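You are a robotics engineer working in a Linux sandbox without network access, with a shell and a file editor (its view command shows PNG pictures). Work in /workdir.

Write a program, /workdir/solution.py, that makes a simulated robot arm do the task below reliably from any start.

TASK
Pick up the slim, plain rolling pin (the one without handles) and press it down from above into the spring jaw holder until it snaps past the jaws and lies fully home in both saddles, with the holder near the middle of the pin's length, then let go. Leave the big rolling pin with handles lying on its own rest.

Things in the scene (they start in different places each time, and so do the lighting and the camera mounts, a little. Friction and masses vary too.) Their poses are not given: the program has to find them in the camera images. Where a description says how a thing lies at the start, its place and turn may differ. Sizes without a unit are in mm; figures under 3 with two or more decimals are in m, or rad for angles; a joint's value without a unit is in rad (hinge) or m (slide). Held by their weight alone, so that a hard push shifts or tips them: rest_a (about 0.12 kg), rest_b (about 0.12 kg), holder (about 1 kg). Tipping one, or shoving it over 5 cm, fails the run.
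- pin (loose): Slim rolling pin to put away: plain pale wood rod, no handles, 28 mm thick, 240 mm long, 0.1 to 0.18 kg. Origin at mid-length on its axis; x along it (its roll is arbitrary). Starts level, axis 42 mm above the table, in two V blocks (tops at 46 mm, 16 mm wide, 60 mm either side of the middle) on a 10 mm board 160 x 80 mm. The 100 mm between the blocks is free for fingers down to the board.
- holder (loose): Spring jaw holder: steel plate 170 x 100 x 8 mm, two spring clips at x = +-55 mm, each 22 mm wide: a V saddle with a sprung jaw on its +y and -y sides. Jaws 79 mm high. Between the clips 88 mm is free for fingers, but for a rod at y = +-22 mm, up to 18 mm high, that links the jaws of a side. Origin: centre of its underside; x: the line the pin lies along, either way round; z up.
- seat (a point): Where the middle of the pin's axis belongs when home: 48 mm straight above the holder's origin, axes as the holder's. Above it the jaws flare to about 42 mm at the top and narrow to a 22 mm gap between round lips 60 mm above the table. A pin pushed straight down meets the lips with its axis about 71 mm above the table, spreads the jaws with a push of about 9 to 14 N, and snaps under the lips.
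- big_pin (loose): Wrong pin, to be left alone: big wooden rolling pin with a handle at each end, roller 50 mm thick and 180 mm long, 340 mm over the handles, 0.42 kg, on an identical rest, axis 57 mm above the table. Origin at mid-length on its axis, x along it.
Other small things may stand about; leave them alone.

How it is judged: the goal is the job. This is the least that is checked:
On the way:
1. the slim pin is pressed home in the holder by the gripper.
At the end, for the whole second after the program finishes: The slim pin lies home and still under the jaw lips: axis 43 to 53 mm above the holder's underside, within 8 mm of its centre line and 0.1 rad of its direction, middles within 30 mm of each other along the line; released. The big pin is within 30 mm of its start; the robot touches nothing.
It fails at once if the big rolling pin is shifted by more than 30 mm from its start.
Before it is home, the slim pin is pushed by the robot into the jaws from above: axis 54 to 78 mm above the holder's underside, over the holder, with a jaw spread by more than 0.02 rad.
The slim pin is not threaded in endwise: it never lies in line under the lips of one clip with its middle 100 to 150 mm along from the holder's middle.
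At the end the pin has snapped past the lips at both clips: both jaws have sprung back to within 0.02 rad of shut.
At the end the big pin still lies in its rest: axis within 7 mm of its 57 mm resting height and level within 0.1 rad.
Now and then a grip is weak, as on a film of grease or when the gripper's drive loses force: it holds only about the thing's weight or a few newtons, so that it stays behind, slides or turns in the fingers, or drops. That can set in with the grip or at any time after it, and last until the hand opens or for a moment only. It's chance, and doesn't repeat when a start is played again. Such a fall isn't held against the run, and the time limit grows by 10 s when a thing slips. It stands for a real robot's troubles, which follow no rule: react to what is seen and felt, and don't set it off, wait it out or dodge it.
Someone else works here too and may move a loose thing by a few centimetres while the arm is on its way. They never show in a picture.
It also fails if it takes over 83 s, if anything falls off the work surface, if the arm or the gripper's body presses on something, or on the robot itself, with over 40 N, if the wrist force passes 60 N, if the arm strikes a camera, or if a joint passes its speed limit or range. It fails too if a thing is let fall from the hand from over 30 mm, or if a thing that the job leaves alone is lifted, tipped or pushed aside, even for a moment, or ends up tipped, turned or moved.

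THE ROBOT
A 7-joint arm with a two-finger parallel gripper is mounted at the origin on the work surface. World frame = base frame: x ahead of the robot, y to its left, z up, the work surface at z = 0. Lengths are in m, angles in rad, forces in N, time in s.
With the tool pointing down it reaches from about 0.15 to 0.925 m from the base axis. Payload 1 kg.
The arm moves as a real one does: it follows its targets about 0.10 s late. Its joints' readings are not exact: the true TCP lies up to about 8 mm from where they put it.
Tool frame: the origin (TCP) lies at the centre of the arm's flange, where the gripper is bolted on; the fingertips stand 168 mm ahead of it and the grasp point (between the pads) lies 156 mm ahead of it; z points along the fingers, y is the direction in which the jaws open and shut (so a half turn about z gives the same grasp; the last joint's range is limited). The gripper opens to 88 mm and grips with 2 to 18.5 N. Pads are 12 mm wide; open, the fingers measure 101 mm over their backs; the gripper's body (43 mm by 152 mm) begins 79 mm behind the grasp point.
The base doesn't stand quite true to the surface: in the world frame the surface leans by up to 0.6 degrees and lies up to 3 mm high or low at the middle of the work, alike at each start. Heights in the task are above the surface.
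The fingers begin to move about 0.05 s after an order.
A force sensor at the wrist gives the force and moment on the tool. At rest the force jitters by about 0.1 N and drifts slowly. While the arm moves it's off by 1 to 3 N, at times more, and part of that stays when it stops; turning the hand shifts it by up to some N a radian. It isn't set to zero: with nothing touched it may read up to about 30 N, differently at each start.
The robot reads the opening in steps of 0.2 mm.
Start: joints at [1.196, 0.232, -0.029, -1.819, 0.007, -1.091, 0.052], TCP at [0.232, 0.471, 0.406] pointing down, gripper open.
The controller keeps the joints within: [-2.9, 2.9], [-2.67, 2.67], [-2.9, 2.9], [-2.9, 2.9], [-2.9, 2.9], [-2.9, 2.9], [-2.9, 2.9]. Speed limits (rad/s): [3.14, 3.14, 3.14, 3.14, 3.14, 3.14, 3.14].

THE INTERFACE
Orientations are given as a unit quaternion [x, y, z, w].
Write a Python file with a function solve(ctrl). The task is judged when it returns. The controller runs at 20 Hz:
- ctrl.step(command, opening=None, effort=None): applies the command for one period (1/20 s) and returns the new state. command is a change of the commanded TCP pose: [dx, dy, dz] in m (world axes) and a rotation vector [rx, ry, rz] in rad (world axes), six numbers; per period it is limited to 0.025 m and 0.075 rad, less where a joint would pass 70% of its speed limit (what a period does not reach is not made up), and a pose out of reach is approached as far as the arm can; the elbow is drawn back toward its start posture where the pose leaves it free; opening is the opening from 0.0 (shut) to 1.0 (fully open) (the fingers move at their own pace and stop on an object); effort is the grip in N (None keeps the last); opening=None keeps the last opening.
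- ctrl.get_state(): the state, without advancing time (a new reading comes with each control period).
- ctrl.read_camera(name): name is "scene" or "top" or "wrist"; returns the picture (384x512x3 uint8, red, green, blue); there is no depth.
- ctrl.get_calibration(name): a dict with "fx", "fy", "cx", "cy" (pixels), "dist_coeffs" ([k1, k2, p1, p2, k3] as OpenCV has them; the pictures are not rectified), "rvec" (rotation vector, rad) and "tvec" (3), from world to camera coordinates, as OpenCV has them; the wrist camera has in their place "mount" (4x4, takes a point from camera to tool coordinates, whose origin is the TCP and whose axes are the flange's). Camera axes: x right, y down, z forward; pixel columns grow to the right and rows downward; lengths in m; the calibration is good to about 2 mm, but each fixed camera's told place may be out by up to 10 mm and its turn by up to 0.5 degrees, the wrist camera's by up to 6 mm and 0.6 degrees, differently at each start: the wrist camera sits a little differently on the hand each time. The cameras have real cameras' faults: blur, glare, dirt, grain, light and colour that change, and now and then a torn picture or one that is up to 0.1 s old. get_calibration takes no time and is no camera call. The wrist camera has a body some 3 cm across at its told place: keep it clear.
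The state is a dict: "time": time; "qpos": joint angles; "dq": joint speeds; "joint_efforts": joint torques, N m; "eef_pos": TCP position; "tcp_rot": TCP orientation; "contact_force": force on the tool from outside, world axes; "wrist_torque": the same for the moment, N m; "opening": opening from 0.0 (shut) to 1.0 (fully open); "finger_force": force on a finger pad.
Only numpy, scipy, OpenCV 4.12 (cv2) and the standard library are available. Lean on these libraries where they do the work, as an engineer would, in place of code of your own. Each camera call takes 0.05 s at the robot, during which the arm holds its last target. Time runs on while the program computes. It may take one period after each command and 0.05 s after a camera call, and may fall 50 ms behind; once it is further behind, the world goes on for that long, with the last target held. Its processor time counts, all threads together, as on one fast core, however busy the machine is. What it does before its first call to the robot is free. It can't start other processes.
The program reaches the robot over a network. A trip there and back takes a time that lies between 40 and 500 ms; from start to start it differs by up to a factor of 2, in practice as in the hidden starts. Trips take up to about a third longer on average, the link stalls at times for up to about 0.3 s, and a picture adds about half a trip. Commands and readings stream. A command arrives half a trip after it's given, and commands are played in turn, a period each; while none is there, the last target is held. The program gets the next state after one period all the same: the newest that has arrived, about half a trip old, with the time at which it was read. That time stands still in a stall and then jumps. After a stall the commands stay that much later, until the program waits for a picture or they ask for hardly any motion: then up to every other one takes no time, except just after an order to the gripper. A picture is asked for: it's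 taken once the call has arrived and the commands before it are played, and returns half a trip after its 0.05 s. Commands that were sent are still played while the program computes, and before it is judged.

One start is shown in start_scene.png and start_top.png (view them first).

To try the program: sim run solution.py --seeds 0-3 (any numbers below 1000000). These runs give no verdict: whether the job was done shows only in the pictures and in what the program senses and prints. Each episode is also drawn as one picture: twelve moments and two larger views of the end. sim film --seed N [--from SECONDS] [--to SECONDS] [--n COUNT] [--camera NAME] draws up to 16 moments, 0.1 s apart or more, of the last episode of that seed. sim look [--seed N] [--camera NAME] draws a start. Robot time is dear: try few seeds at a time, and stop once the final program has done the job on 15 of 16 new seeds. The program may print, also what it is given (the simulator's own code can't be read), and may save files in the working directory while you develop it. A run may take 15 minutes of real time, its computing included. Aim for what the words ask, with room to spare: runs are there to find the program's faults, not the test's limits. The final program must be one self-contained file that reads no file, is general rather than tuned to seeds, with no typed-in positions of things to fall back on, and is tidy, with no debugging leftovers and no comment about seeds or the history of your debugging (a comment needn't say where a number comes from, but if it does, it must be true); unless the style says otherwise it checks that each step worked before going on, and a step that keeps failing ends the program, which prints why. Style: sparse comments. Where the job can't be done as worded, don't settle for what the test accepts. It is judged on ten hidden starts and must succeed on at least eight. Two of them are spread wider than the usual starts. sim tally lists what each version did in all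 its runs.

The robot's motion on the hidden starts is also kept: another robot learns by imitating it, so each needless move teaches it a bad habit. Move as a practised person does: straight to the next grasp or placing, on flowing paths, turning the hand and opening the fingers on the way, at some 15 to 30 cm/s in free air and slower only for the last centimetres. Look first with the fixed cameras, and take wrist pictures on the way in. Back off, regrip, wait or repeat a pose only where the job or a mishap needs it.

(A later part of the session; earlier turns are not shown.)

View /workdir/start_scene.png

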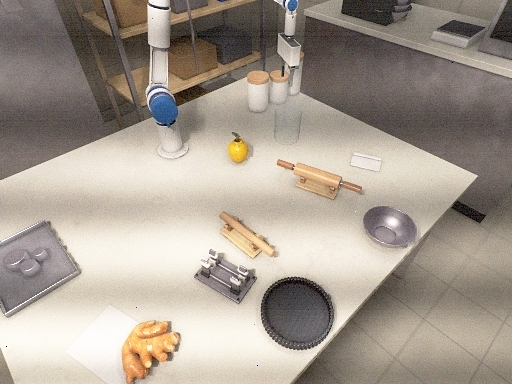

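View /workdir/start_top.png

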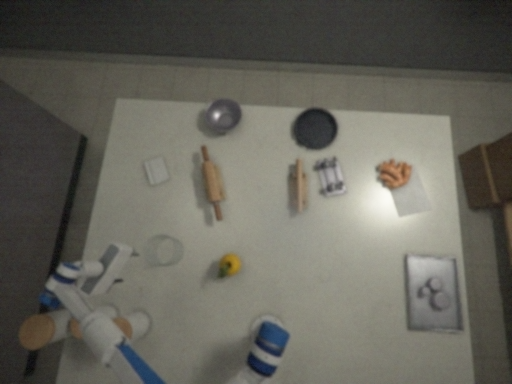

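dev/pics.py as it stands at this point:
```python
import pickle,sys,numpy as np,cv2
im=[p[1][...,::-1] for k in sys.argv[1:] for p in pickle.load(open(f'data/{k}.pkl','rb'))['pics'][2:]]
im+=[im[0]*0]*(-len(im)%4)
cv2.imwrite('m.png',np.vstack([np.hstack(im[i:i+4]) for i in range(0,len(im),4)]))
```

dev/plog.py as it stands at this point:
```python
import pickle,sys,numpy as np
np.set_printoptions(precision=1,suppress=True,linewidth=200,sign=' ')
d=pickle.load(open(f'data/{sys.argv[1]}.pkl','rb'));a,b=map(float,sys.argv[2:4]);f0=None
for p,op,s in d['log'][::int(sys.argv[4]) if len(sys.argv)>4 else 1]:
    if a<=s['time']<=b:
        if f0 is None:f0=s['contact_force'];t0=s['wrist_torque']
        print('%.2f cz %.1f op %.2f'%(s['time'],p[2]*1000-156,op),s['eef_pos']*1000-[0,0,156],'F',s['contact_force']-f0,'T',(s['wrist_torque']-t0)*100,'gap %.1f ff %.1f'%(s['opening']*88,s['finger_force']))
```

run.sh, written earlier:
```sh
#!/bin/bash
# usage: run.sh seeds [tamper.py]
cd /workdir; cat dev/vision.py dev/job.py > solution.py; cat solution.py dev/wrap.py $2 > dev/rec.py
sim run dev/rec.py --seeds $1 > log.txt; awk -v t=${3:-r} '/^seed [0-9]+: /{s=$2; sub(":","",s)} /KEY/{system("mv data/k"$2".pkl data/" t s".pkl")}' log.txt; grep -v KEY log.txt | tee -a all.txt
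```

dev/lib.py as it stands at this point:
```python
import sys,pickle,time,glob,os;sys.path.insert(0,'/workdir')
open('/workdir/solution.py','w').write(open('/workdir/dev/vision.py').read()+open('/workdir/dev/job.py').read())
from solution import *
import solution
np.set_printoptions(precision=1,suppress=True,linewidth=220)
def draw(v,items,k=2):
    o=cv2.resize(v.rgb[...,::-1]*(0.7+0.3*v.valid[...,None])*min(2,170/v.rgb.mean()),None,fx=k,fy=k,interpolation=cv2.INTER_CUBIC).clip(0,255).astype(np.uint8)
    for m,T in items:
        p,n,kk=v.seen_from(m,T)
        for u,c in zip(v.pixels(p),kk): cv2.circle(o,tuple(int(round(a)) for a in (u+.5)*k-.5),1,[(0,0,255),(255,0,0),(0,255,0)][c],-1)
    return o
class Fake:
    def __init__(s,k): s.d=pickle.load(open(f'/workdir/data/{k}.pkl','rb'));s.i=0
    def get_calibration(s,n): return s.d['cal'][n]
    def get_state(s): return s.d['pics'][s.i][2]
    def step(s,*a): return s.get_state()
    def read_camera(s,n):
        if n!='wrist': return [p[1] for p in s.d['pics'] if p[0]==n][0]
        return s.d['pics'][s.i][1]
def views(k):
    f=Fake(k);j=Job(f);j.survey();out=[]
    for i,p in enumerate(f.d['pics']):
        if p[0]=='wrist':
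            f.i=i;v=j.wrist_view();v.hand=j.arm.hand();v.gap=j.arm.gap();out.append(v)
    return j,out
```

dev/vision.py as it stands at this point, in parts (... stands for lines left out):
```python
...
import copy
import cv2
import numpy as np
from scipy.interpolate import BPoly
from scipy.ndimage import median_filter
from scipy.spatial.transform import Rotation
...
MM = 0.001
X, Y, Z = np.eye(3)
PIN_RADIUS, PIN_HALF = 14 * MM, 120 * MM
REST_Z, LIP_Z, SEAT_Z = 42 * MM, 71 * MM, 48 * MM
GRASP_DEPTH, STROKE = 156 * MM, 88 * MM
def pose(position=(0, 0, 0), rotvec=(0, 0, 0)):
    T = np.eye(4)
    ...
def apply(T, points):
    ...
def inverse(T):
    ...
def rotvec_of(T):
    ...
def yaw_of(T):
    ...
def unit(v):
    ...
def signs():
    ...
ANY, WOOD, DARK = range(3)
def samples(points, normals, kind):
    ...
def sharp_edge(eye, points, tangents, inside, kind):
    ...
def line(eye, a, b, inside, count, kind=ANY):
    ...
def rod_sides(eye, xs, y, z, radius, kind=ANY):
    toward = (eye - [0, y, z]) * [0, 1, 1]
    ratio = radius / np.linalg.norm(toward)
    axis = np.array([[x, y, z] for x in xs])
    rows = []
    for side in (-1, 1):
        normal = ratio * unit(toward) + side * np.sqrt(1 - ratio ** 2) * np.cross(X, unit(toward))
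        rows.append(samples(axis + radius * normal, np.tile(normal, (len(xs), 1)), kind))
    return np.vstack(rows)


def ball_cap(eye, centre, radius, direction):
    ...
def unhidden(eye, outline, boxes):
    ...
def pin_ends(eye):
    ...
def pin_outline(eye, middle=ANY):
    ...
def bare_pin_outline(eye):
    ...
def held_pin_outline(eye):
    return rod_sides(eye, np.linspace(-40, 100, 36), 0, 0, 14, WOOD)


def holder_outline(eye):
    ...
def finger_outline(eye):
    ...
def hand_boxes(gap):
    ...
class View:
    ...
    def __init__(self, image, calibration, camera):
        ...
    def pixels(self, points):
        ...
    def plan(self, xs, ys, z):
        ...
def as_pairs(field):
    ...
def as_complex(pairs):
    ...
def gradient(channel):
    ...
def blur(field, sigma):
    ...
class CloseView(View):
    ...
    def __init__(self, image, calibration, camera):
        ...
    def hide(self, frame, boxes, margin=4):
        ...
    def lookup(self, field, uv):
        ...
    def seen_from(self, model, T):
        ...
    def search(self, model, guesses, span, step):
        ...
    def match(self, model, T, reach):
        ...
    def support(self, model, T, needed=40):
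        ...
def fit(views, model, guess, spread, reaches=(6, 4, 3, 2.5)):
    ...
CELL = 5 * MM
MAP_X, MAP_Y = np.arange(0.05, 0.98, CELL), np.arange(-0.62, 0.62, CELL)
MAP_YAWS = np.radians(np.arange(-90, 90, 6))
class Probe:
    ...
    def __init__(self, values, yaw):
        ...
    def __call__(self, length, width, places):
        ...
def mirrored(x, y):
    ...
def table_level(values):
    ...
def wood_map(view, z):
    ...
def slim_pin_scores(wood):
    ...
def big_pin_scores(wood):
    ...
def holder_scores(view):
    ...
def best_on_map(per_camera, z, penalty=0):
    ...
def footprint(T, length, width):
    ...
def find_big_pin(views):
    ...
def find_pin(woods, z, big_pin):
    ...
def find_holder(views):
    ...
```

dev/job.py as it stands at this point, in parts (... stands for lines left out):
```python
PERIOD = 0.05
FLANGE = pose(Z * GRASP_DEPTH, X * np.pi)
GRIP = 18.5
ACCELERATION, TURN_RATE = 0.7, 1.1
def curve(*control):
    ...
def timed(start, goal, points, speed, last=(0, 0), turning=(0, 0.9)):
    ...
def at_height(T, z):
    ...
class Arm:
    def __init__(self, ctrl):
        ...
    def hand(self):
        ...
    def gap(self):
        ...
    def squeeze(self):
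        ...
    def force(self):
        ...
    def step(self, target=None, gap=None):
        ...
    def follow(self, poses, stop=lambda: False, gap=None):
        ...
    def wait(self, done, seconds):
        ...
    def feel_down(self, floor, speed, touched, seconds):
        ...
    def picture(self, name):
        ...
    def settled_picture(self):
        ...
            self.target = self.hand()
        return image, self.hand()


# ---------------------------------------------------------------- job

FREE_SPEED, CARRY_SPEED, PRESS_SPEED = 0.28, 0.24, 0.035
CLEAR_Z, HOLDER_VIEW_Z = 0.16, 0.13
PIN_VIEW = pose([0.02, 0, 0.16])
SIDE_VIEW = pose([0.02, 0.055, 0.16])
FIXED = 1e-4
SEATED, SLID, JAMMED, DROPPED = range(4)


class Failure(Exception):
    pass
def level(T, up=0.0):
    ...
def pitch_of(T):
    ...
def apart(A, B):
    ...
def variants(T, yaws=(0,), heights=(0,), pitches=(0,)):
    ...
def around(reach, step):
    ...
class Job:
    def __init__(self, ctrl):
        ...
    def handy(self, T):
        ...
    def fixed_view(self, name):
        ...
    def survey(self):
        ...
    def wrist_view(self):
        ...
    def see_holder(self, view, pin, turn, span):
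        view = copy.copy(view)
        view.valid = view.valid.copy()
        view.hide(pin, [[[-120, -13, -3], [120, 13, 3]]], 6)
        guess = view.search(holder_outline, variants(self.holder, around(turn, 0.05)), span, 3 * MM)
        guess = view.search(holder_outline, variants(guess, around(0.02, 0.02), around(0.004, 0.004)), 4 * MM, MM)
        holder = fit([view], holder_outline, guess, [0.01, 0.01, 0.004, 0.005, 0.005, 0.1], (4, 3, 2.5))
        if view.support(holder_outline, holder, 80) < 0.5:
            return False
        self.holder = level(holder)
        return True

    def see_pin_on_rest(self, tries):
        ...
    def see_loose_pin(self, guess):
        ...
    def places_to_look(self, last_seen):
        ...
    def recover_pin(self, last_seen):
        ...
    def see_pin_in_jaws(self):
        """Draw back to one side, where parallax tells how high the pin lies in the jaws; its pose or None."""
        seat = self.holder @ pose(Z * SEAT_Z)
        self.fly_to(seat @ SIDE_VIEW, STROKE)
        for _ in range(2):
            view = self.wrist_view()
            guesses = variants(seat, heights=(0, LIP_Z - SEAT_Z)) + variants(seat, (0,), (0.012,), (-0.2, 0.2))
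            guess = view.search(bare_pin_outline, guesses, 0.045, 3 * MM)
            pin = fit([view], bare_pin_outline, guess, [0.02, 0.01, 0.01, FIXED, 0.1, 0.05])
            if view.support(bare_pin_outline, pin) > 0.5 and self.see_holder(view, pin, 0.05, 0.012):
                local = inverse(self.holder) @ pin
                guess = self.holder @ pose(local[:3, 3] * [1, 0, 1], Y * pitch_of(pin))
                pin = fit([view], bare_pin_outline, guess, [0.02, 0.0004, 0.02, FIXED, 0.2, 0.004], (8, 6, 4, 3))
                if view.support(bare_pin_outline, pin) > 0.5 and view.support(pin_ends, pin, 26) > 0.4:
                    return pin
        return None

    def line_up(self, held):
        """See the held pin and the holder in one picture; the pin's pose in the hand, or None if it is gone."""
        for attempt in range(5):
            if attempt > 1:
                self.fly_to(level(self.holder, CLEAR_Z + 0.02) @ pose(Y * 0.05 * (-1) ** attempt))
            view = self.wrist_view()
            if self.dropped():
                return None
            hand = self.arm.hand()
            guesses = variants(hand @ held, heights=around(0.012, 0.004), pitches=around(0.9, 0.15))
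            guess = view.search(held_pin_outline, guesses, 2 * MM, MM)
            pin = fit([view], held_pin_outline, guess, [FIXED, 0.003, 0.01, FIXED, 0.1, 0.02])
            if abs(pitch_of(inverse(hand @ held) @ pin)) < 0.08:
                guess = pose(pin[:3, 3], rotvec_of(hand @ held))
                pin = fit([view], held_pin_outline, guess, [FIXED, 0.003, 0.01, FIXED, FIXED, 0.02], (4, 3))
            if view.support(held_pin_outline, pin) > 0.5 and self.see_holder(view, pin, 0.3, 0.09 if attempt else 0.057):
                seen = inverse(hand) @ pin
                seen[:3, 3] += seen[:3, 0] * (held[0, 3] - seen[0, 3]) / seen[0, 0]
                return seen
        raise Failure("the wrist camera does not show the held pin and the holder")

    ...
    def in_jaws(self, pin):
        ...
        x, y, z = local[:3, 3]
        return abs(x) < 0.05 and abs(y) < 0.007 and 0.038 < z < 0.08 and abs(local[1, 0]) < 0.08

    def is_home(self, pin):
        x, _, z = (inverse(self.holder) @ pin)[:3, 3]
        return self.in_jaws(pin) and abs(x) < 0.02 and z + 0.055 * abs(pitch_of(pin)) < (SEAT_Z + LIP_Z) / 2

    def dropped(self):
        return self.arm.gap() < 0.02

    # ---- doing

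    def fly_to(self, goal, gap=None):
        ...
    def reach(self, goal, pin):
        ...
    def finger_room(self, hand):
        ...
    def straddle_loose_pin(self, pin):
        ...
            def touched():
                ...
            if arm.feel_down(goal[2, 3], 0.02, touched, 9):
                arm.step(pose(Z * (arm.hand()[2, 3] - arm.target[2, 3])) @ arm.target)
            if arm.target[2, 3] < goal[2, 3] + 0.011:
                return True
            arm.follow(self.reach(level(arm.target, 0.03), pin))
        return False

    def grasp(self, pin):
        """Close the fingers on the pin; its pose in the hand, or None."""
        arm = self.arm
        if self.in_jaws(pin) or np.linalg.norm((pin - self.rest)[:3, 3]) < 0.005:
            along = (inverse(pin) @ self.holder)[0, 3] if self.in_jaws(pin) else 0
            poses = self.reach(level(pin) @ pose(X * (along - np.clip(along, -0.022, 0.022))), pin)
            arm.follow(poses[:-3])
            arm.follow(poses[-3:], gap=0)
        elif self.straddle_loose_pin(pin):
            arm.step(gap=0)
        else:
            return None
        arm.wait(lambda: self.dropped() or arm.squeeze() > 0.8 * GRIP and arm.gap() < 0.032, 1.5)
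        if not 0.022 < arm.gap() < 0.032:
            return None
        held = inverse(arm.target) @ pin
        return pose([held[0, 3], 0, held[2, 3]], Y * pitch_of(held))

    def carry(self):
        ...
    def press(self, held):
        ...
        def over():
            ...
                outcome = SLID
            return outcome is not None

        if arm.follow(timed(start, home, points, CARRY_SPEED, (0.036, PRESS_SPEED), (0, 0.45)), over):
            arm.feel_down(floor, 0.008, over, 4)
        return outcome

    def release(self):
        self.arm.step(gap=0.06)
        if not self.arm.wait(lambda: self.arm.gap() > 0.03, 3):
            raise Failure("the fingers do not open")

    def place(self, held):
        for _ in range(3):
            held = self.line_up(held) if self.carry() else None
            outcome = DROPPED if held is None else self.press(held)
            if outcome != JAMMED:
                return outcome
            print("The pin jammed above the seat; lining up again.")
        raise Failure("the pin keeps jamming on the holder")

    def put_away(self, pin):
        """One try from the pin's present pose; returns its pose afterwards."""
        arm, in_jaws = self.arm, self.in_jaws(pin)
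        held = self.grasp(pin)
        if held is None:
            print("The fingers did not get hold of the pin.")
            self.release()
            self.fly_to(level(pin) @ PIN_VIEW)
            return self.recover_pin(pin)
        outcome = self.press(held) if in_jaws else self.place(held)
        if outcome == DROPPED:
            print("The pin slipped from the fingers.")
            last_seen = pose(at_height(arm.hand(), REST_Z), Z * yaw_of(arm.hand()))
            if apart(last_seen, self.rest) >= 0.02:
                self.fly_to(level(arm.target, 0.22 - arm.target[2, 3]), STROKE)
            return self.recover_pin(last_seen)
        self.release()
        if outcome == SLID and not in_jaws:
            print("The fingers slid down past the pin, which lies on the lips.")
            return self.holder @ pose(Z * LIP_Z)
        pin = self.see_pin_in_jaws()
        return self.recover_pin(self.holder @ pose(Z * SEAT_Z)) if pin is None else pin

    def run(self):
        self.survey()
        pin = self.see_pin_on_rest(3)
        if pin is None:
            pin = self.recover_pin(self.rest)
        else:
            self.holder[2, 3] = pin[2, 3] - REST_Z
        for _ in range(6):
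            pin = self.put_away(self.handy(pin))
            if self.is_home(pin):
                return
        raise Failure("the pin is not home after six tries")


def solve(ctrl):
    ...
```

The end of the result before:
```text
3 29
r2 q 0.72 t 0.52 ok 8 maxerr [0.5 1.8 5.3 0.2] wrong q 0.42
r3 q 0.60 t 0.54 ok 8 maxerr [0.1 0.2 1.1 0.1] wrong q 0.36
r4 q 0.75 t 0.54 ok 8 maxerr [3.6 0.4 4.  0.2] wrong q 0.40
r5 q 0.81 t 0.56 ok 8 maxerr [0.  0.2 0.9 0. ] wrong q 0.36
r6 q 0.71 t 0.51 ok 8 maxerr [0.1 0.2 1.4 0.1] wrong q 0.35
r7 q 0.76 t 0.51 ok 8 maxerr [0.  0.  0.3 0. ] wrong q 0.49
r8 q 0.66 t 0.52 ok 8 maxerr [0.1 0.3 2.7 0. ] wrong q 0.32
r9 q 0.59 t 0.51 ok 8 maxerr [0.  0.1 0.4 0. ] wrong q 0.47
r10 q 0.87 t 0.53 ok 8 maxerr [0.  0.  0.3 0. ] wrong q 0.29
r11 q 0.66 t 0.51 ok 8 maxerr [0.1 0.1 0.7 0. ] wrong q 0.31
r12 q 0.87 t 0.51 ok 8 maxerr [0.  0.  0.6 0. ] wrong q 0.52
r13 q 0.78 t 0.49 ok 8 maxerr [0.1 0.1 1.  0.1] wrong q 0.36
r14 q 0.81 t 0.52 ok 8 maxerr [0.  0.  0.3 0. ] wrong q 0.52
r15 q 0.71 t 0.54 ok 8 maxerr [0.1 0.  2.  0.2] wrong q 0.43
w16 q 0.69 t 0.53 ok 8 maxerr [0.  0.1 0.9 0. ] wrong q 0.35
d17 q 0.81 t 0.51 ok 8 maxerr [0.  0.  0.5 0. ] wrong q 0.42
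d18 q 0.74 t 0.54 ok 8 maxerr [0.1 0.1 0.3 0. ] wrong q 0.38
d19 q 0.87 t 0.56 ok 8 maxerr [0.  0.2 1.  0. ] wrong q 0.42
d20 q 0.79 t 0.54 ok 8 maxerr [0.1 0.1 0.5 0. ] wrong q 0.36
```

```bash
cd /workdir; cat > dev/turn.py <<'E'
_T=dict(s=0,n=0)
_sp=Job.see_pin_on_rest
def _o(s,n):
    p=_sp(s,n)
    if _T['s']==0 and p is not None: s.rest=p=p@pose(X*.012)
    return p
Job.see_pin_on_rest=_o
def _tamper(s,opening,effort):
    j=_now[0]
    if j is None or j.rest is None: return opening,effort
    if _T['s']==0 and s.op==0 and j.arm.target[2,3]>.12: _T['s']=1;print('TAMPER turn')
    if _T['s']==1:
        _T['n']+=1
        if _T['n']<14: return opening,2
    return opening,effort
E
cat > dev/jam.py <<'E'
_T=dict(s=0)
_lu=Job.line_up
def _o(s,h):
    r=_lu(s,h)
    if not _T['s']: _T['s']=1;s.holder=s.holder@pose(Y*.02);print('TAMPER jam')
    return r
Job.line_up=_o
E
./run.sh 21 dev/turn.py t | grep -v -e map -e ends; ./run.sh 22 dev/jam.py j | grep -v -e map -e ends;  ./run.sh 23-25 dev/drop.py d| grep -v -e ends
```

```text
seed 21: ran (17.87 s, 0.48 s of it while the program computed)
  peaks (forces smoothed over 0.04 s; joint_speed as a share of its limit): {'wrist_N': 3.5, 'joint_speed': 0.18}
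  printed:
      5.4 finger_outline    [ 2.9  1.5 -4.9] yaw 0.002 pitch 0.000  q 0.90
      5.4 pin_outline       [ 612.7 -296.9   39.6] yaw -0.680 pitch 0.000  q 0.91
    TAMPER turn
     11.5 held_pin_outline  [  0.9  -0.8 -13.9] yaw -0.021 pitch -0.970  q 0.28
     12.1 held_pin_outline  [  1.7  -0.9 -14.6] yaw -0.028 pitch -0.994  q 0.32
     13.5 held_pin_outline  [  2.9  -0.3 -13.2] yaw -0.017 pitch -0.952  q 0.22
     15.0 held_pin_outline  [ -0.   -1.4 -13.2] yaw -0.012 pitch -0.935  q 0.27
     16.4 held_pin_outline  [  2.5  -0.9 -15.2] yaw -0.034 pitch -1.017  q 0.38
    Stopped: the wrist camera does not show the held pin and the holder
seed 21 drawn, picture: /workdir/pics/film_35_21.png
1 run
seed 22: ran (20.27 s, 1.02 s of it while the program computed)
  peaks (forces smoothed over 0.04 s; joint_speed as a share of its limit): {'wrist_N': 41.52, 'joint_speed': 0.2}
  printed:
      5.7 finger_outline    [-1.1  2.1 -1.2] yaw -0.000 pitch 0.000  q 0.87
      5.7 pin_outline       [ 572.9 -375.    41.1] yaw 0.422 pitch 0.000  q 0.86
     11.9 held_pin_outline  [-1.1  0.2  2. ] yaw -0.000 pitch 0.000  q 0.98
     11.9 holder_outline    [559.9 297.   -3.4] yaw 0.087 pitch -0.000  q 0.74
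    TAMPER jam
          press 2 stop-seat 44.7 cmd-seat 26.3 Fend 26.1 Fmax 26.1 lat 7.8
    The pin jammed above the seat; lining up again.
     14.6 held_pin_outline  [-0.1 -0.2  2.7] yaw 0.005 pitch 0.000  q 0.92
     14.6 holder_outline    [564.7 297.5  -5. ] yaw 0.076 pitch 0.000  q 0.72
          press 0 stop-seat 1.3 cmd-seat -0.8 Fend 10.5 Fmax 10.5 lat 3.5
     18.8 bare_pin_outline  [563.4 296.   42.2] yaw 0.064 pitch 0.015  q 0.95
     18.8 holder_outline    [564.6 295.7  -5.1] yaw 0.072 pitch -0.000  q 0.84
     18.8 bare_pin_outline  [563.2 295.9  42.3] yaw 0.068 pitch 0.006  q 0.96
          rel [-1.4  0.3 47.5] yaw -0.003 pitch 0.006
    The pin is home.
seed 22 drawn, picture: /workdir/pics/film_36_22.png
1 run
seed 23: ran (26.08 s, 1.7 s of it while the program computed)
  peaks (forces smoothed over 0.04 s; joint_speed as a share of its limit): {'wrist_N': 8.37, 'joint_speed': 0.19}; upsets: ['holder was moved 27 mm at 5.4 s']
  printed:
          map [560. 260.  57.] yaw -0.10 q 0.98
          map [560.  55.  42.] yaw -0.42 q 0.90
          map [ 635. -175.    0.] yaw -0.21 q 1.39
      4.7 finger_outline    [-0.6  1.7 -7.5] yaw 0.002 pitch -0.000  q 0.88
      4.7 pin_outline       [557.2  55.9  38. ] yaw -0.402 pitch 0.000  q 0.85
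    TAMPER drop at 0.72 t=8.0
    The pin slipped from the fingers.
          map [ 590. -135.   42.] yaw -0.21 q 0.92
     12.4 bare_pin_outline  [ 601.9 -151.5   64.8] yaw -0.228 pitch -0.014  q 0.95
     14.2 bare_pin_outline  [ 606.2 -149.7   72.8] yaw -0.222 pitch -0.036  q 0.96
     14.2 bare_pin_outline  [ 606.2 -149.7   72.8] yaw -0.222 pitch -0.036  q 0.76
     14.2 holder_outline    [ 649.9 -159.4   -1. ] yaw -0.227 pitch -0.000  q 0.87
          rel [-44.8  -0.4  73.7] yaw 0.005 pitch -0.036
          press 1 stop-seat 4.9 cmd-seat 0.0 Fend -2.7 Fmax 5.3 lat 4.0
     20.0 bare_pin_outline  [ 651.5 -161.7   45.6] yaw -0.238 pitch 0.007  q 0.94
     20.0 holder_outline    [ 655.3 -160.6    6. ] yaw -0.234 pitch -0.000  q 0.45
     20.8 bare_pin_outline  [ 651.3 -161.6   46. ] yaw -0.237 pitch 0.003  q 0.94
     20.8 holder_outline    [ 655.1 -160.5    5.7] yaw -0.233 pitch -0.000  q 0.44
          map [ 650. -150.   42.] yaw -0.21 q 1.00
     22.7 bare_pin_outline  [ 651.7 -162.7   42.1] yaw -0.250 pitch 0.053  q 0.94
     24.4 bare_pin_outline  [ 651.5 -161.    47.1] yaw -0.233 pitch -0.012  q 0.90
     24.4 bare_pin_outline  [ 651.5 -161.    47.1] yaw -0.233 pitch -0.012  q 0.90
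     24.4 holder_outline    [ 669.6 -165.2    0.4] yaw -0.234 pitch -0.000  q 0.87
          rel [-18.6  -0.2  46.7] yaw 0.001 pitch -0.012
    The pin is home.
seed 24: ran (36.12 s, 1.86 s of it while the program computed)
  peaks (forces smoothed over 0.04 s; joint_speed as a share of its limit): {'wrist_N': 7.32, 'joint_speed': 0.27}; upsets: ['holder was moved 35 mm at 7.9 s']
  printed:
          map [600. 245.  57.] yaw -0.21 q 0.91
          map [465.  85.  42.] yaw -0.31 q 0.85
          map [ 480. -320.    0.] yaw 0.00 q 1.59
      4.2 finger_outline    [ 5.4 -3.2 -0.7] yaw -0.002 pitch 0.000  q 0.91
      4.2 pin_outline       [467.2  82.   35.9] yaw -0.339 pitch -0.000  q 0.87
    TAMPER drop at 0.95 t=8.4
    The pin slipped from the fingers.
          map [ 465. -325.   42.] yaw 0.00 q 0.97
     12.0 bare_pin_outline  [ 483.2 -340.5   61.6] yaw -0.014 pitch 0.008  q 0.99
     13.6 bare_pin_outline  [ 487.7 -337.5   70.4] yaw -0.012 pitch -0.007  q 0.92
     13.6 bare_pin_outline  [ 487.7 -337.5   70.4] yaw -0.012 pitch -0.007  q 0.90
     13.6 holder_outline    [ 445.9 -336.7   -1. ] yaw -0.010 pitch 0.001  q 0.80
          rel [41.8 -0.4 71.4] yaw -0.002 pitch -0.007
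          press 1 stop-seat 4.5 cmd-seat 0.0 Fend -1.0 Fmax 5.0 lat 3.2
     19.1 bare_pin_outline  [ 454.4 -336.9   49.4] yaw -0.005 pitch 0.094  q 0.84
     19.1 holder_outline    [ 426.9 -336.3    2.6] yaw -0.003 pitch -0.000  q 0.63
     19.1 bare_pin_outline  [ 454.2 -336.5   50.3] yaw -0.003 pitch 0.081  q 0.84
          rel [27.3 -0.2 47.6] yaw 0.000 pitch 0.081
          press 0 stop-seat -0.8 cmd-seat -5.5 Fend 6.6 Fmax 6.6 lat 3.2
     25.2 bare_pin_outline  [ 428.3 -336.8   49.3] yaw -0.009 pitch 0.096  q 0.87
     25.2 holder_outline    [ 420.  -335.4    6.7] yaw -0.010 pitch -0.000  q 0.35
     25.9 bare_pin_outline  [ 428.  -337.    49.4] yaw -0.009 pitch 0.095  q 0.85
     25.9 holder_outline    [ 420.  -337.1    6.9] yaw -0.082 pitch 0.000  q 0.31
          map [ 420. -330.   42.] yaw 0.00 q 0.89
     27.6 bare_pin_outline  [ 428.6 -337.1   47.6] yaw -0.017 pitch 0.128  q 0.85
     29.2 bare_pin_outline  [ 428.  -336.4   49.1] yaw -0.010 pitch 0.099  q 0.84
     29.2 bare_pin_outline  [ 428.  -336.4   49.1] yaw -0.010 pitch 0.099  q 0.96
     29.2 holder_outline    [ 398.2 -336.1   -0.7] yaw -0.011 pitch -0.000  q 0.72
          rel [29.8 -0.  49.8] yaw 0.000 pitch 0.099
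          press 0 stop-seat 2.3 cmd-seat 0.0 Fend 6.5 Fmax 6.5 lat 3.0
     34.6 bare_pin_outline  [ 399.  -333.8   43.5] yaw -0.017 pitch 0.034  q 0.89
     34.6 holder_outline    [ 379.9 -331.9    5.6] yaw 0.001 pitch 0.000  q 0.55
     34.6 bare_pin_outline  [ 397.9 -332.1   49.9] yaw 0.003 pitch -0.042  q 0.84
          rel [18.  -0.2 44.4] yaw 0.001 pitch -0.042
    The pin is home.
seed 25: ran (26.48 s, 1.29 s of it while the program computed)
  peaks (forces smoothed over 0.04 s; joint_speed as a share of its limit): {'wrist_N': 25.78, 'joint_speed': 0.35}
  printed:
          map [ 525. -270.   57.] yaw 0.42 q 0.75
          map [ 510. -115.   42.] yaw 0.31 q 0.95
          map [395. 255.   0.] yaw -0.10 q 1.24
      4.7 finger_outline    [-1.8 -2.4 -2.9] yaw -0.001 pitch 0.000  q 0.82
      4.7 pin_outline       [ 516.2 -113.7   38.7] yaw 0.315 pitch -0.000  q 0.99
    TAMPER drop at 0.07 t=7.4
    The pin slipped from the fingers.
          map [440. 170.  42.] yaw -0.10 q 0.99
     11.1 bare_pin_outline  [412.2 201.1   6.7] yaw -0.088 pitch 0.025  q 0.99
     12.7 bare_pin_outline  [412.5 201.1   7.5] yaw -0.087 pitch 0.023  q 0.99
     12.7 bare_pin_outline  [412.5 201.1   7.5] yaw -0.087 pitch 0.023  q 0.99
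     12.7 holder_outline    [401.6 265.8  -4.3] yaw -0.083 pitch 0.000  q 0.72
     20.8 held_pin_outline  [ 0.2  0.5 -6.3] yaw 0.008 pitch 0.000  q 0.99
     20.8 holder_outline    [403.1 265.1  -3.6] yaw -0.070 pitch -0.000  q 0.84
          press 0 stop-seat 3.8 cmd-seat -0.4 Fend 21.2 Fmax 21.2 lat 4.2
     25.0 bare_pin_outline  [402.5 265.2  43.4] yaw -0.068 pitch 0.002  q 0.90
     25.0 holder_outline    [405.3 264.8  -4.7] yaw -0.065 pitch 0.000  q 0.77
     25.0 bare_pin_outline  [402.4 265.2  43.5] yaw -0.066 pitch -0.002  q 0.89
          rel [-2.9  0.1 48.2] yaw -0.001 pitch -0.002
    The pin is home.
seed 23 drawn, picture: /workdir/pics/film_39_23.png
seed 24 drawn, picture: /workdir/pics/film_39_24.png
seed 25 drawn, picture: /workdir/pics/film_39_25.png
3 run
```

```bash
cd /workdir; python3 dev/pics.py t21; python3 dev/plog.py t21 8 11 3 | cut -c1-120
```

View /workdir/m.png

View /workdir/pics/film_35_21.png

```text
8.03 cz 138.1 op 0.00 [ 621.  -304.1   63.6] F [ 0.  0.  0.] T [ 0.  0.  0.] gap 27.3 ff 18.5
8.18 cz 144.7 op 0.00 [ 621.3 -303.6   95. ] F [ 1.5  1.   1.6] T [ 0.8 -0.9 -0.6] gap 27.3 ff 18.5
8.33 cz 148.5 op 0.00 [ 619.4 -290.5  126.7] F [ 0.5 -0.7  0.4] T [-5.8 -1.1 -0.1] gap 27.7 ff 2.0
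8.47 cz 150.9 op 0.00 [ 615.8 -258.8  139.6] F [-0.8 -0.6  1. ] T [ 0.8 -0.5 -0.4] gap 27.7 ff 2.0
8.62 cz 152.4 op 0.00 [ 611.3 -221.8  145.2] F [ 0.5  0.7  0.4] T [ 2.7  0.9  0.7] gap 27.7 ff 2.0
8.78 cz 153.3 op 0.00 [ 606.5 -184.1  149. ] F [-0.2  1.  -1.2] T [ 0.5 -0.9 -0.5] gap 27.7 ff 2.0
8.93 cz 153.7 op 0.00 [ 602.  -150.4  151.3] F [-0.   0.4  1.4] T [ 1.3  1.7 -2.2] gap 27.5 ff 18.5
9.08 cz 153.8 op 0.00 [ 597.  -112.8  152.8] F [ 1.  -0.9 -0.4] T [ 0.4  0.9 -3.1] gap 27.5 ff 18.5
9.22 cz 153.6 op 0.00 [592.5 -79.1 153.7] F [ 0.1  2.   0.6] T [ 1.7  0.4 -3.4] gap 27.5 ff 18.5
9.37 cz 153.2 op 0.00 [587.9 -47.1 154.2] F [-0.7  0.5 -0.2] T [-25.2  -6.4   1.1] gap 27.5 ff 18.5
9.53 cz 152.5 op 0.00 [583.   -8.7 154.2] F [ 1.5  0.3  0.9] T [-24.4  -1.5   1.1] gap 27.5 ff 18.5
9.67 cz 151.5 op 0.00 [ 578.5   24.8  154.1] F [ 0.7  0.1  1.7] T [-22.3   4.4   1.5] gap 27.5 ff 18.5
9.82 cz 150.3 op 0.00 [ 573.8   60.6  153.6] F [ 0.7  0.2  0. ] T [-19.4   8.2  -1.1] gap 27.5 ff 18.5
9.97 cz 148.7 op 0.00 [ 568.8   98.4  153. ] F [ 0.  -1.3 -0.4] T [-15.   11.8  -3.5] gap 27.5 ff 18.5
10.13 cz 146.8 op 0.00 [ 562.7  135.8  152.4] F [-0.8 -1.3  1.6] T [-11.6  13.7  -2.3] gap 27.5 ff 18.5
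10.28 cz 144.3 op 0.00 [ 558.3  169.6  151.3] F [-0.6  0.6  1.3] T [ 1.6  0.7 -6.7] gap 27.5 ff 18.5
10.43 cz 141.0 op 0.00 [ 553.6  207.4  149.8] F [ 0.7  1.4  1.1] T [-4.8  3.9 -4.5] gap 27.5 ff 18.5
10.58 cz 136.2 op 0.00 [ 548.7  242.8  147.7] F [ 0.3  1.9  0.6] T [-3.2  9.  -6.8] gap 27.5 ff 18.5
10.70 cz 130.7 op 0.00 [ 545.3  270.6  146. ] F [ 0.1  0.5  1.8] T [ 3.   1.7 -8.7] gap 27.5 ff 18.5
10.88 cz 127.6 op 0.00 [ 539.9  312.   142.2] F [ 0.5  1.1  0.4] T [ 1.8 -0.1 -8.3] gap 27.5 ff 18.5
```

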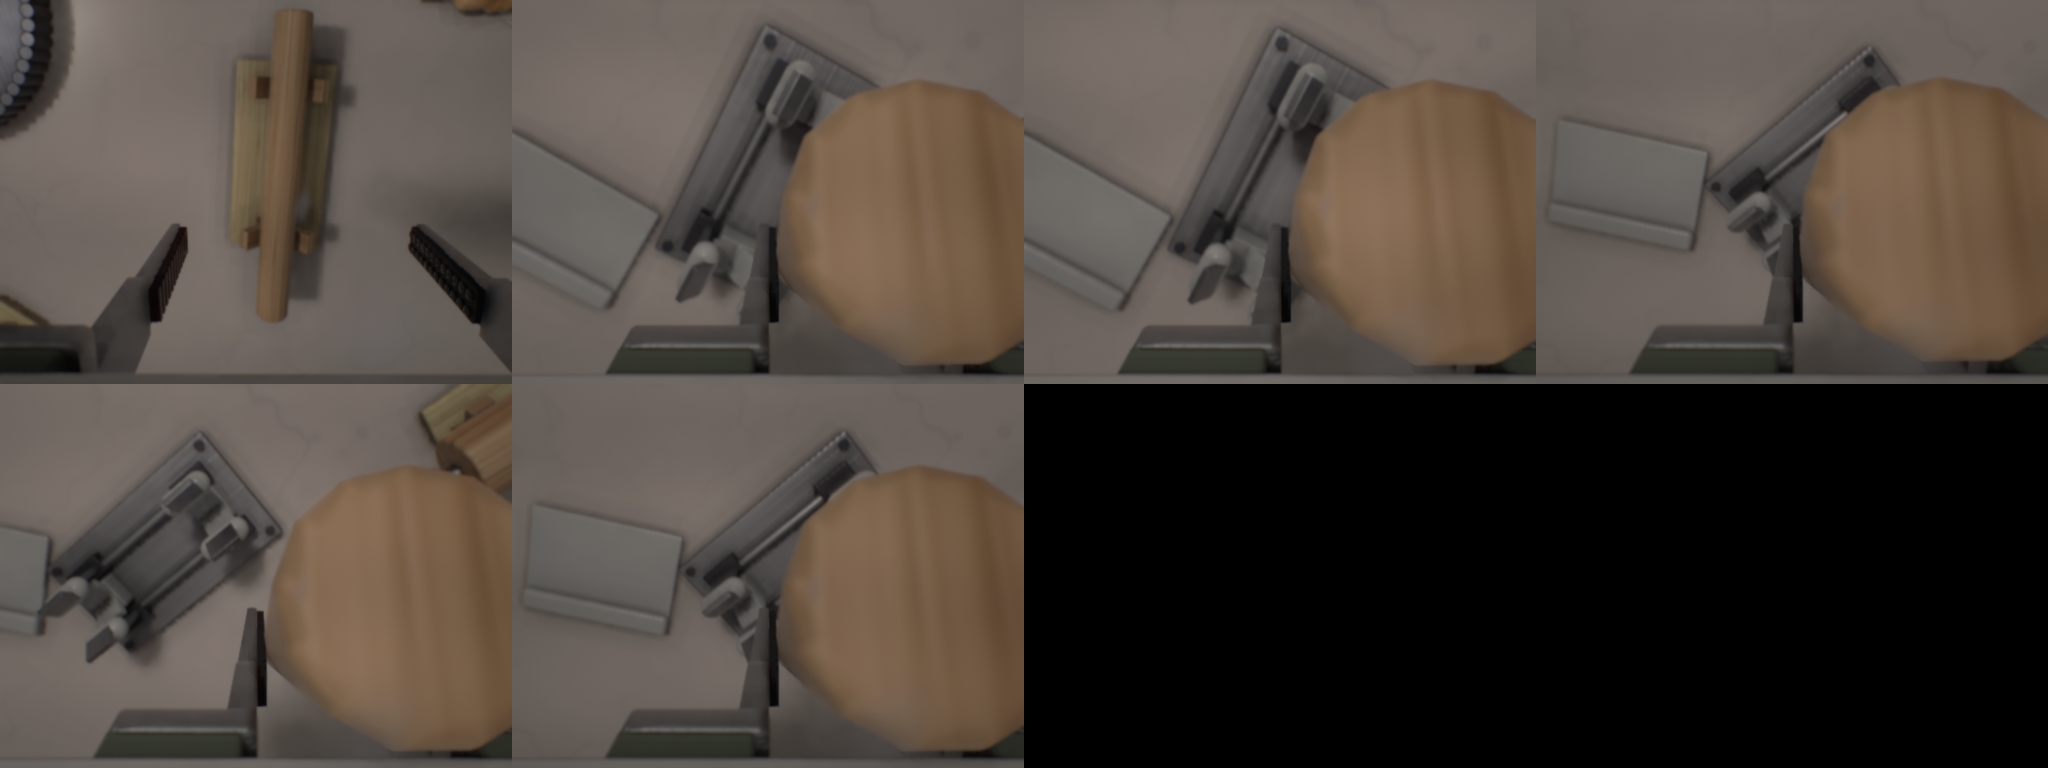

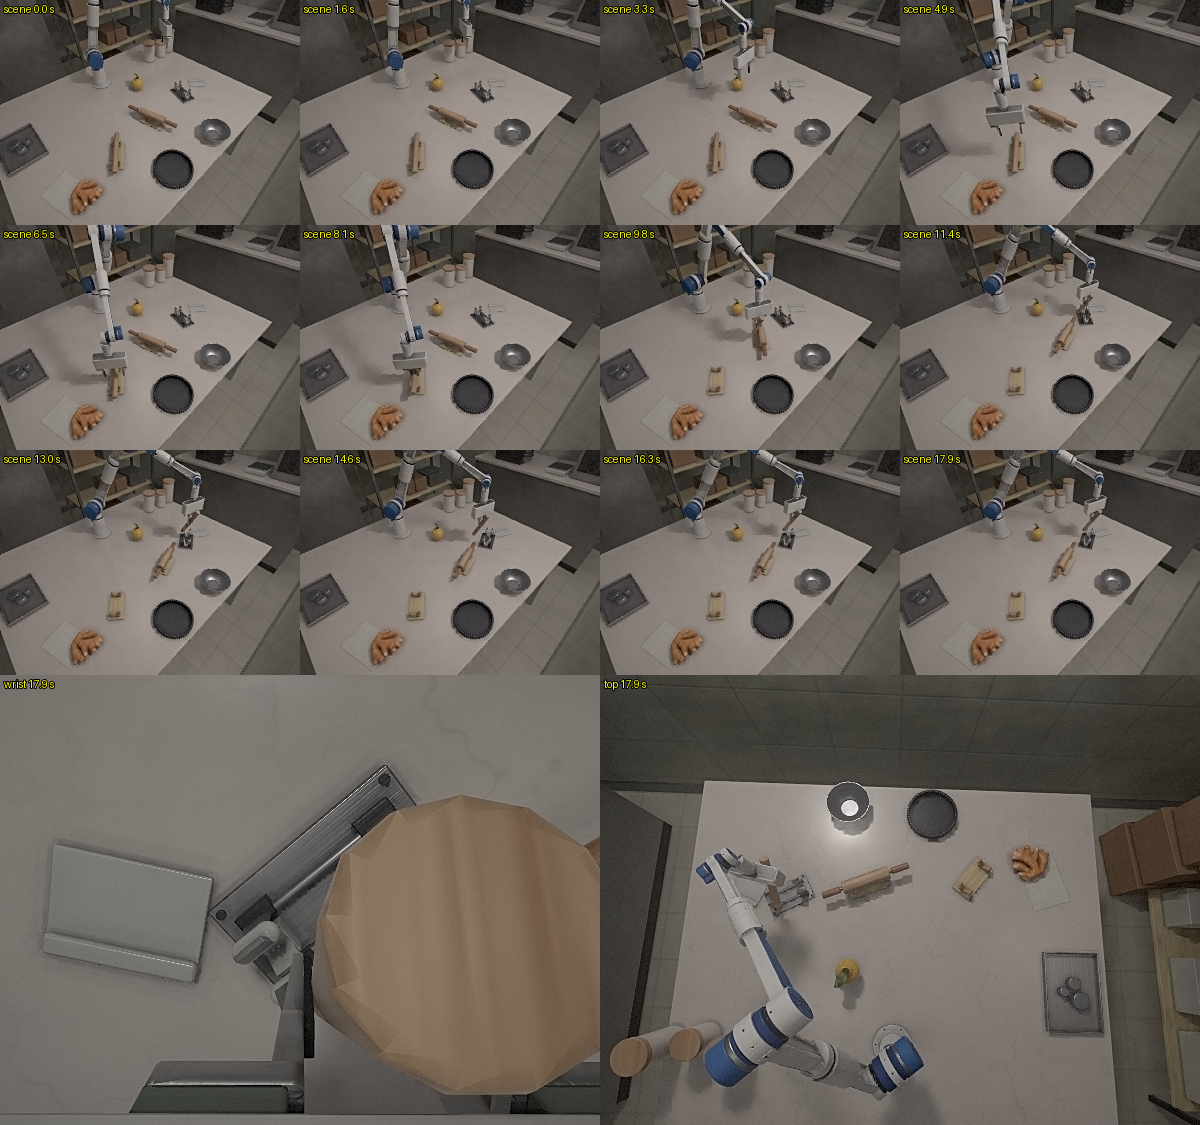

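```bash
cd /workdir; python3 - <<'E'
def rep(x,y):
    global s
    assert x in s,x; s=s.replace(x,y)
s=open('dev/vision.py').read()
rep("ratio = radius / np.linalg.norm(toward)","ratio = min(radius / np.linalg.norm(toward), 0.99)")
rep('''    return rod_sides(eye, np.linspace(-40, 100, 36), 0, 0, 14, WOOD)
''','''    """A pin that has turned in the fingers may point its end at the camera."""
    angle = np.linspace(0, 2 * np.pi, 48, endpoint=False)[:, None]
    radial = np.cos(angle) * Y + np.sin(angle) * Z
    rim = 120 * X + 14 * radial
    on_outline = (np.sum(radial * (eye - rim), axis=1) < 0) == (eye[0] > 120)
    end = sharp_edge(eye, rim, np.cross(X, radial), 110 * X, WOOD)[on_outline]
    if np.hypot(*eye[1:]) < 25:
        return end
    return np.vstack([rod_sides(eye, np.linspace(-40, 100, 36), 0, 0, 14, WOOD), end])
''')
rep('''            found''','''            found''') if 0 else None
open('dev/vision.py','w').write(s)

s=open('dev/job.py').read()
rep("CLEAR_Z, HOLDER_VIEW_Z = 0.16, 0.13","CLEAR_Z, HOLDER_VIEW_Z = 0.16, 0.13\nHANGING_Z = 0.22  # a pin that hangs from the fingers still clears everything\nMAX_TILT = 0.65")
rep("[[[-120, -13, -3], [120, 13, 3]]], 6)","[[[-120, -13, -3], [120, 13, 3]], [[119, -12, -12], [120, 12, 12]]], 6)")
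rep("self.see_holder(view, pin, 0.05, 0.012)","self.see_holder(view, pin, 0.05, 0.036)")
a=s.index("    def line_up(self");b=s.index("    def dropped(self")
s=s[:a]+'''    def see_held_pin(self, view, held):
        """The pin's pose in the hand, allowing for its having slid or turned since the grasp, or None."""
        hand = self.arm.hand()
        grip, along = hand @ pose(Z * held[2, 3]), pose(X * held[0, 3])
        guesses = [T @ along for T in variants(grip, heights=around(0.012, 0.004), pitches=around(0.3, 0.15))]
        steep = [T @ along for T in variants(grip, heights=around(0.012, 0.006), pitches=around(1.2, 0.04))]
        for candidates in (guesses, steep):
            guess = view.search(held_pin_outline, candidates, 2 * MM, MM)
            pin = fit([view], held_pin_outline, guess, [FIXED, 0.003, 0.01, FIXED, 0.1, 0.02], (10, 6, 4, 3))
            if abs(pitch_of(inverse(hand) @ pin)) < 0.08:
                guess = pose(pin[:3, 3], rotvec_of(hand))
                pin = fit([view], held_pin_outline, guess, [FIXED, 0.003, 0.01, FIXED, FIXED, 0.02], (4, 3))
            if view.support(held_pin_outline, pin, 24) > 0.55:
                return inverse(hand) @ pin @ pose(X * (inverse(pin) @ grip)[0, 3]) @ along
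        return None

    def line_up(self, held):
        """See the held pin and the holder in one picture; the pin's pose in the hand, or None if it is gone."""
        for attempt in range(5):
            if attempt > 1:
                self.fly_to(level(self.holder, HANGING_Z) @ pose(Y * 0.06 * (-1) ** (attempt + 1)))
            view = self.wrist_view()
            if self.dropped():
                return None
            seen = self.see_held_pin(view, held)
            if seen is not None and self.see_holder(view, self.arm.hand() @ seen, 0.3, 0.09 if attempt else 0.057):
                return seen
        raise Failure("the wrist camera does not show the held pin and the holder")

    # ---- judging

    def in_holder(self, pin):
        """How far along the holder the pin's middle lies, and the height of its axis at each clip."""
        local = inverse(self.holder) @ pin
        x, _, z = local[:3, 3]
        return x, z + (np.array([-0.055, 0.055]) - x) * local[2, 0] / local[0, 0]

    def in_jaws(self, pin):
        local = inverse(self.holder) @ pin
        x, y, z = local[:3, 3]
        return abs(x) < 0.05 and abs(y) < 0.007 and 0.038 < z < 0.08 and abs(local[1, 0]) < 0.08

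    def is_snapped(self, pin):
        return self.in_jaws(pin) and self.in_holder(pin)[1].max() < SEAT_Z + 5 * MM

    def is_home(self, pin):
        return self.is_snapped(pin) and abs(self.in_holder(pin)[0]) < 0.024

    def weak(self):
        return self.arm.squeeze() < 0.6 * GRIP

'''+s[b:]
a=s.index("    def grasp(self");b=s.index("    def release(self")
s=s[:a]+'''    def grasp(self, pin, place=None):
        """Close the fingers on the pin, at a free place if one is known; its pose in the hand, or None."""
        arm = self.arm
        if place is not None:
            poses = self.reach(level(place), pin)
            arm.follow(poses[:-3])
            arm.follow(poses[-3:], gap=0)
        elif self.straddle_loose_pin(pin):
            arm.step(gap=0)
        else:
            return None
        arm.wait(lambda: self.dropped() or (not self.weak() and arm.gap() < 0.032), 1.5)
        if not 0.022 < arm.gap() < 0.032:
            return None
        return pose((inverse(arm.target) @ pin)[:3, 3] * [1, 0, 1])

    def carry_at(self, top, end_z, stop):
        start, goal = self.arm.target, level(self.holder, end_z)
        lifted = at_height(start, max(start[2, 3] + MM, top - 0.08))
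        points = np.vstack([start[:3, 3], curve(lifted, *[at_height(start, top)] * 2, at_height(goal, top), goal[:3, 3])])
        rise = max(top - 0.05 - start[2, 3], 0)
        share = rise / (rise + apart(start, goal) + 0.04)
        return self.arm.follow(timed(start, goal, points, CARRY_SPEED, turning=(share, 1)), stop)

    def carry(self):
        """Take the pin over the holder, higher once the grip feels weak, as it may then swing down."""
        self.holder = self.handy(self.holder)
        if self.carry_at(CLEAR_Z, HOLDER_VIEW_Z, lambda: self.weak() or self.dropped()):
            return True
        return not self.dropped() and self.carry_at(HANGING_Z, HANGING_Z, self.dropped)

    def press(self, held):
        """Push the pin past the lips and down until the saddles are felt."""
        arm, start = self.arm, self.arm.target
        slope = pitch_of(held) - np.clip(pitch_of(held), -MAX_TILT, MAX_TILT)
        early = 0.06 * abs(np.tan(slope))
        along = held[0, 3] - np.clip(held[0, 3], -0.008, 0.008)  # both clips must get their share of the push
        home = self.holder @ pose([along, 0, SEAT_Z], Y * slope) @ inverse(held)
        seat_z = home[2, 3]
        floor = self.holder[2, 3] + 0.034  # keeps the fingertips above the rods
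        home[2, 3] = max(seat_z, floor)
        points = np.array([start[:3, 3], home[:3, 3]])
        if start[2, 3] > seat_z + early + 0.055:
            entry = at_height(home, seat_z + early + 0.045)
            points = np.vstack([curve(start[:3, 3], at_height(home, start[2, 3] - 0.005), entry), points[1]])
        zero, peak, outcome = arm.force(), 0, None

        def over():
            nonlocal peak, outcome
            force, above = arm.force() - zero, arm.hand()[2, 3] - seat_z
            peak = max(peak, force[2]) if above < 0.03 else 0
            if self.dropped():
                outcome = DROPPED
            elif above > 0.01 and (force[2] > (8 if above > 0.034 + early else 25) or np.hypot(*force[:2]) > 14):
                outcome = JAMMED
            elif above < 0.01 and force[2] > (10 if above < 0.004 else 16):
                outcome = SEATED
            elif above < 0.005 and peak < 5.5 and self.weak():
                outcome = SLID
            return outcome is not None

        if arm.follow(timed(start, home, points, CARRY_SPEED, (0.036 + early, PRESS_SPEED), (0, 0.45)), over):
            arm.feel_down(floor, 0.008, over, 3)
        return outcome

    def centre(self, pin):
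        """Slide a snapped pin along the saddles without leaning on them."""
        start = self.arm.target
        goal = pose(-self.holder[:3, 0] * np.clip(self.in_holder(pin)[0], -0.035, 0.035)) @ start
        self.arm.follow(timed(start, goal, np.array([start[:3, 3], goal[:3, 3]]), PRESS_SPEED))

'''+s[b:]
a=s.index("    def place(self");b=s.index("    def run(self")
s=s[:a]+'''    def place(self, held):
        for _ in range(3):
            seen = self.line_up(held) if self.carry() else None
            outcome = DROPPED if seen is None else self.press(seen)
            if outcome != JAMMED:
                return outcome
            print("The pin jammed above the seat; lining up again.")
        raise Failure("the pin keeps jamming on the holder")

    def put_away(self, pin):
        """One try from the pin's present pose; returns its pose afterwards."""
        arm = self.arm
        self.holder = self.holder if self.holder[:3, 0] @ pin[:3, 0] > 0 else self.holder @ pose(rotvec=Z * np.pi)
        offset, heights = self.in_holder(pin)
        snapped = self.is_snapped(pin)
        press_here = self.in_jaws(pin) and not snapped and (abs(offset) < 0.015 or heights.min() < LIP_Z - 0.008)
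        if self.in_jaws(pin):
            place = pin @ pose(X * ((0 if press_here else np.clip(offset, -0.022, 0.022)) - offset))
        else:
            place = pin if np.linalg.norm((pin - self.rest)[:3, 3]) < 0.005 else None
        held = self.grasp(pin, place)
        if held is None:
            print("The fingers did not get hold of the pin.")
            self.release()
            self.fly_to(level(pin) @ PIN_VIEW)
            return self.recover_pin(pin)
        outcome = self.centre(pin) if snapped else self.press(np.eye(4)) if press_here else self.place(held)
        if outcome == DROPPED:
            print("The pin slipped from the fingers.")
            last_seen = pose(at_height(arm.hand(), REST_Z), Z * yaw_of(arm.hand()))
            if apart(last_seen, self.rest) >= 0.02:
                self.fly_to(level(arm.target, HANGING_Z - arm.target[2, 3]), STROKE)
            return self.recover_pin(last_seen)
        self.release()
        if outcome == SLID and not press_here:
            print("The fingers slid down past the pin, which lies on the lips.")
            return self.holder @ pose(Z * LIP_Z)
        pin = self.see_pin_in_jaws()
        return self.recover_pin(self.holder @ pose(Z * SEAT_Z)) if pin is None else pin

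'''+s[b:]
open('dev/job.py','w').write(s)
E
cat > dev/t6.py <<'E'
from lib import *
o=[]
for k in ['r%d'%i for i in range(3,16)]+['d17','t21']:
    f=Fake(k);j=Job(f);j.survey();j.holder[2,3]=-.004
    for i,p in enumerate(f.d['pics']):
        if p[0]!='wrist':continue
        f.i=i;v=j.wrist_view()
        if .02<j.arm.gap()<.03:
            t=time.process_time();h=j.see_held_pin(v,pose(X*(-.012 if k=='t21' else 0)))
            if h is None: print(k,None);continue
            print(k,h[:3,3]*1e3,'pitch %.2f yaw %.3f q %.2f t %.2f'%(pitch_of(h),h[1,0],v.support(held_pin_outline,j.arm.hand()@h,24),time.process_time()-t))
            if k=='t21':o.append(draw(v,[(held_pin_outline,j.arm.hand()@h)]))
if o:cv2.imwrite('m.png',np.hstack(o[:2]))
E
OMP_NUM_THREADS=1 OPENBLAS_NUM_THREADS=1 python3 dev/t6.py
```

```text
r3 [0.  0.2 8.8] pitch -0.00 yaw -0.003 q 1.00 t 0.03
r4 [0.  0.2 5.2] pitch 0.00 yaw -0.004 q 0.97 t 0.03
r5 [ 0.  -0.4  5.1] pitch -0.00 yaw 0.002 q 0.99 t 0.03
r6 [ 0.  -1.   4.8] pitch 0.00 yaw 0.002 q 0.99 t 0.03
r7 [0.  0.1 3.2] pitch -0.00 yaw -0.003 q 0.96 t 0.03
r8 [0.  0.2 9. ] pitch -0.00 yaw -0.011 q 0.99 t 0.03
r9 [-1.1 -0.1 10. ] pitch -0.11 yaw 0.003 q 0.94 t 0.03
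r10 [0.  0.2 2.7] pitch 0.00 yaw -0.002 q 0.95 t 0.03
r11 [-0.  -0.   1.8] pitch -0.00 yaw -0.001 q 0.99 t 0.03
r12 [-0.  -0.2 -1.1] pitch 0.00 yaw -0.001 q 0.99 t 0.03
r13 [-0.  -0.3  3.3] pitch -0.00 yaw -0.003 q 0.99 t 0.03
r14 [-0.  -0.5  2.2] pitch -0.00 yaw -0.001 q 0.96 t 0.03
r15 [-0.  -0.3  0.7] pitch 0.00 yaw -0.001 q 0.97 t 0.03
d17 [  0.   -0.3 -10.4] pitch 0.00 yaw 0.003 q 0.99 t 0.03
t21 None
t21 None
t21 None
t21 None
t21 None
```

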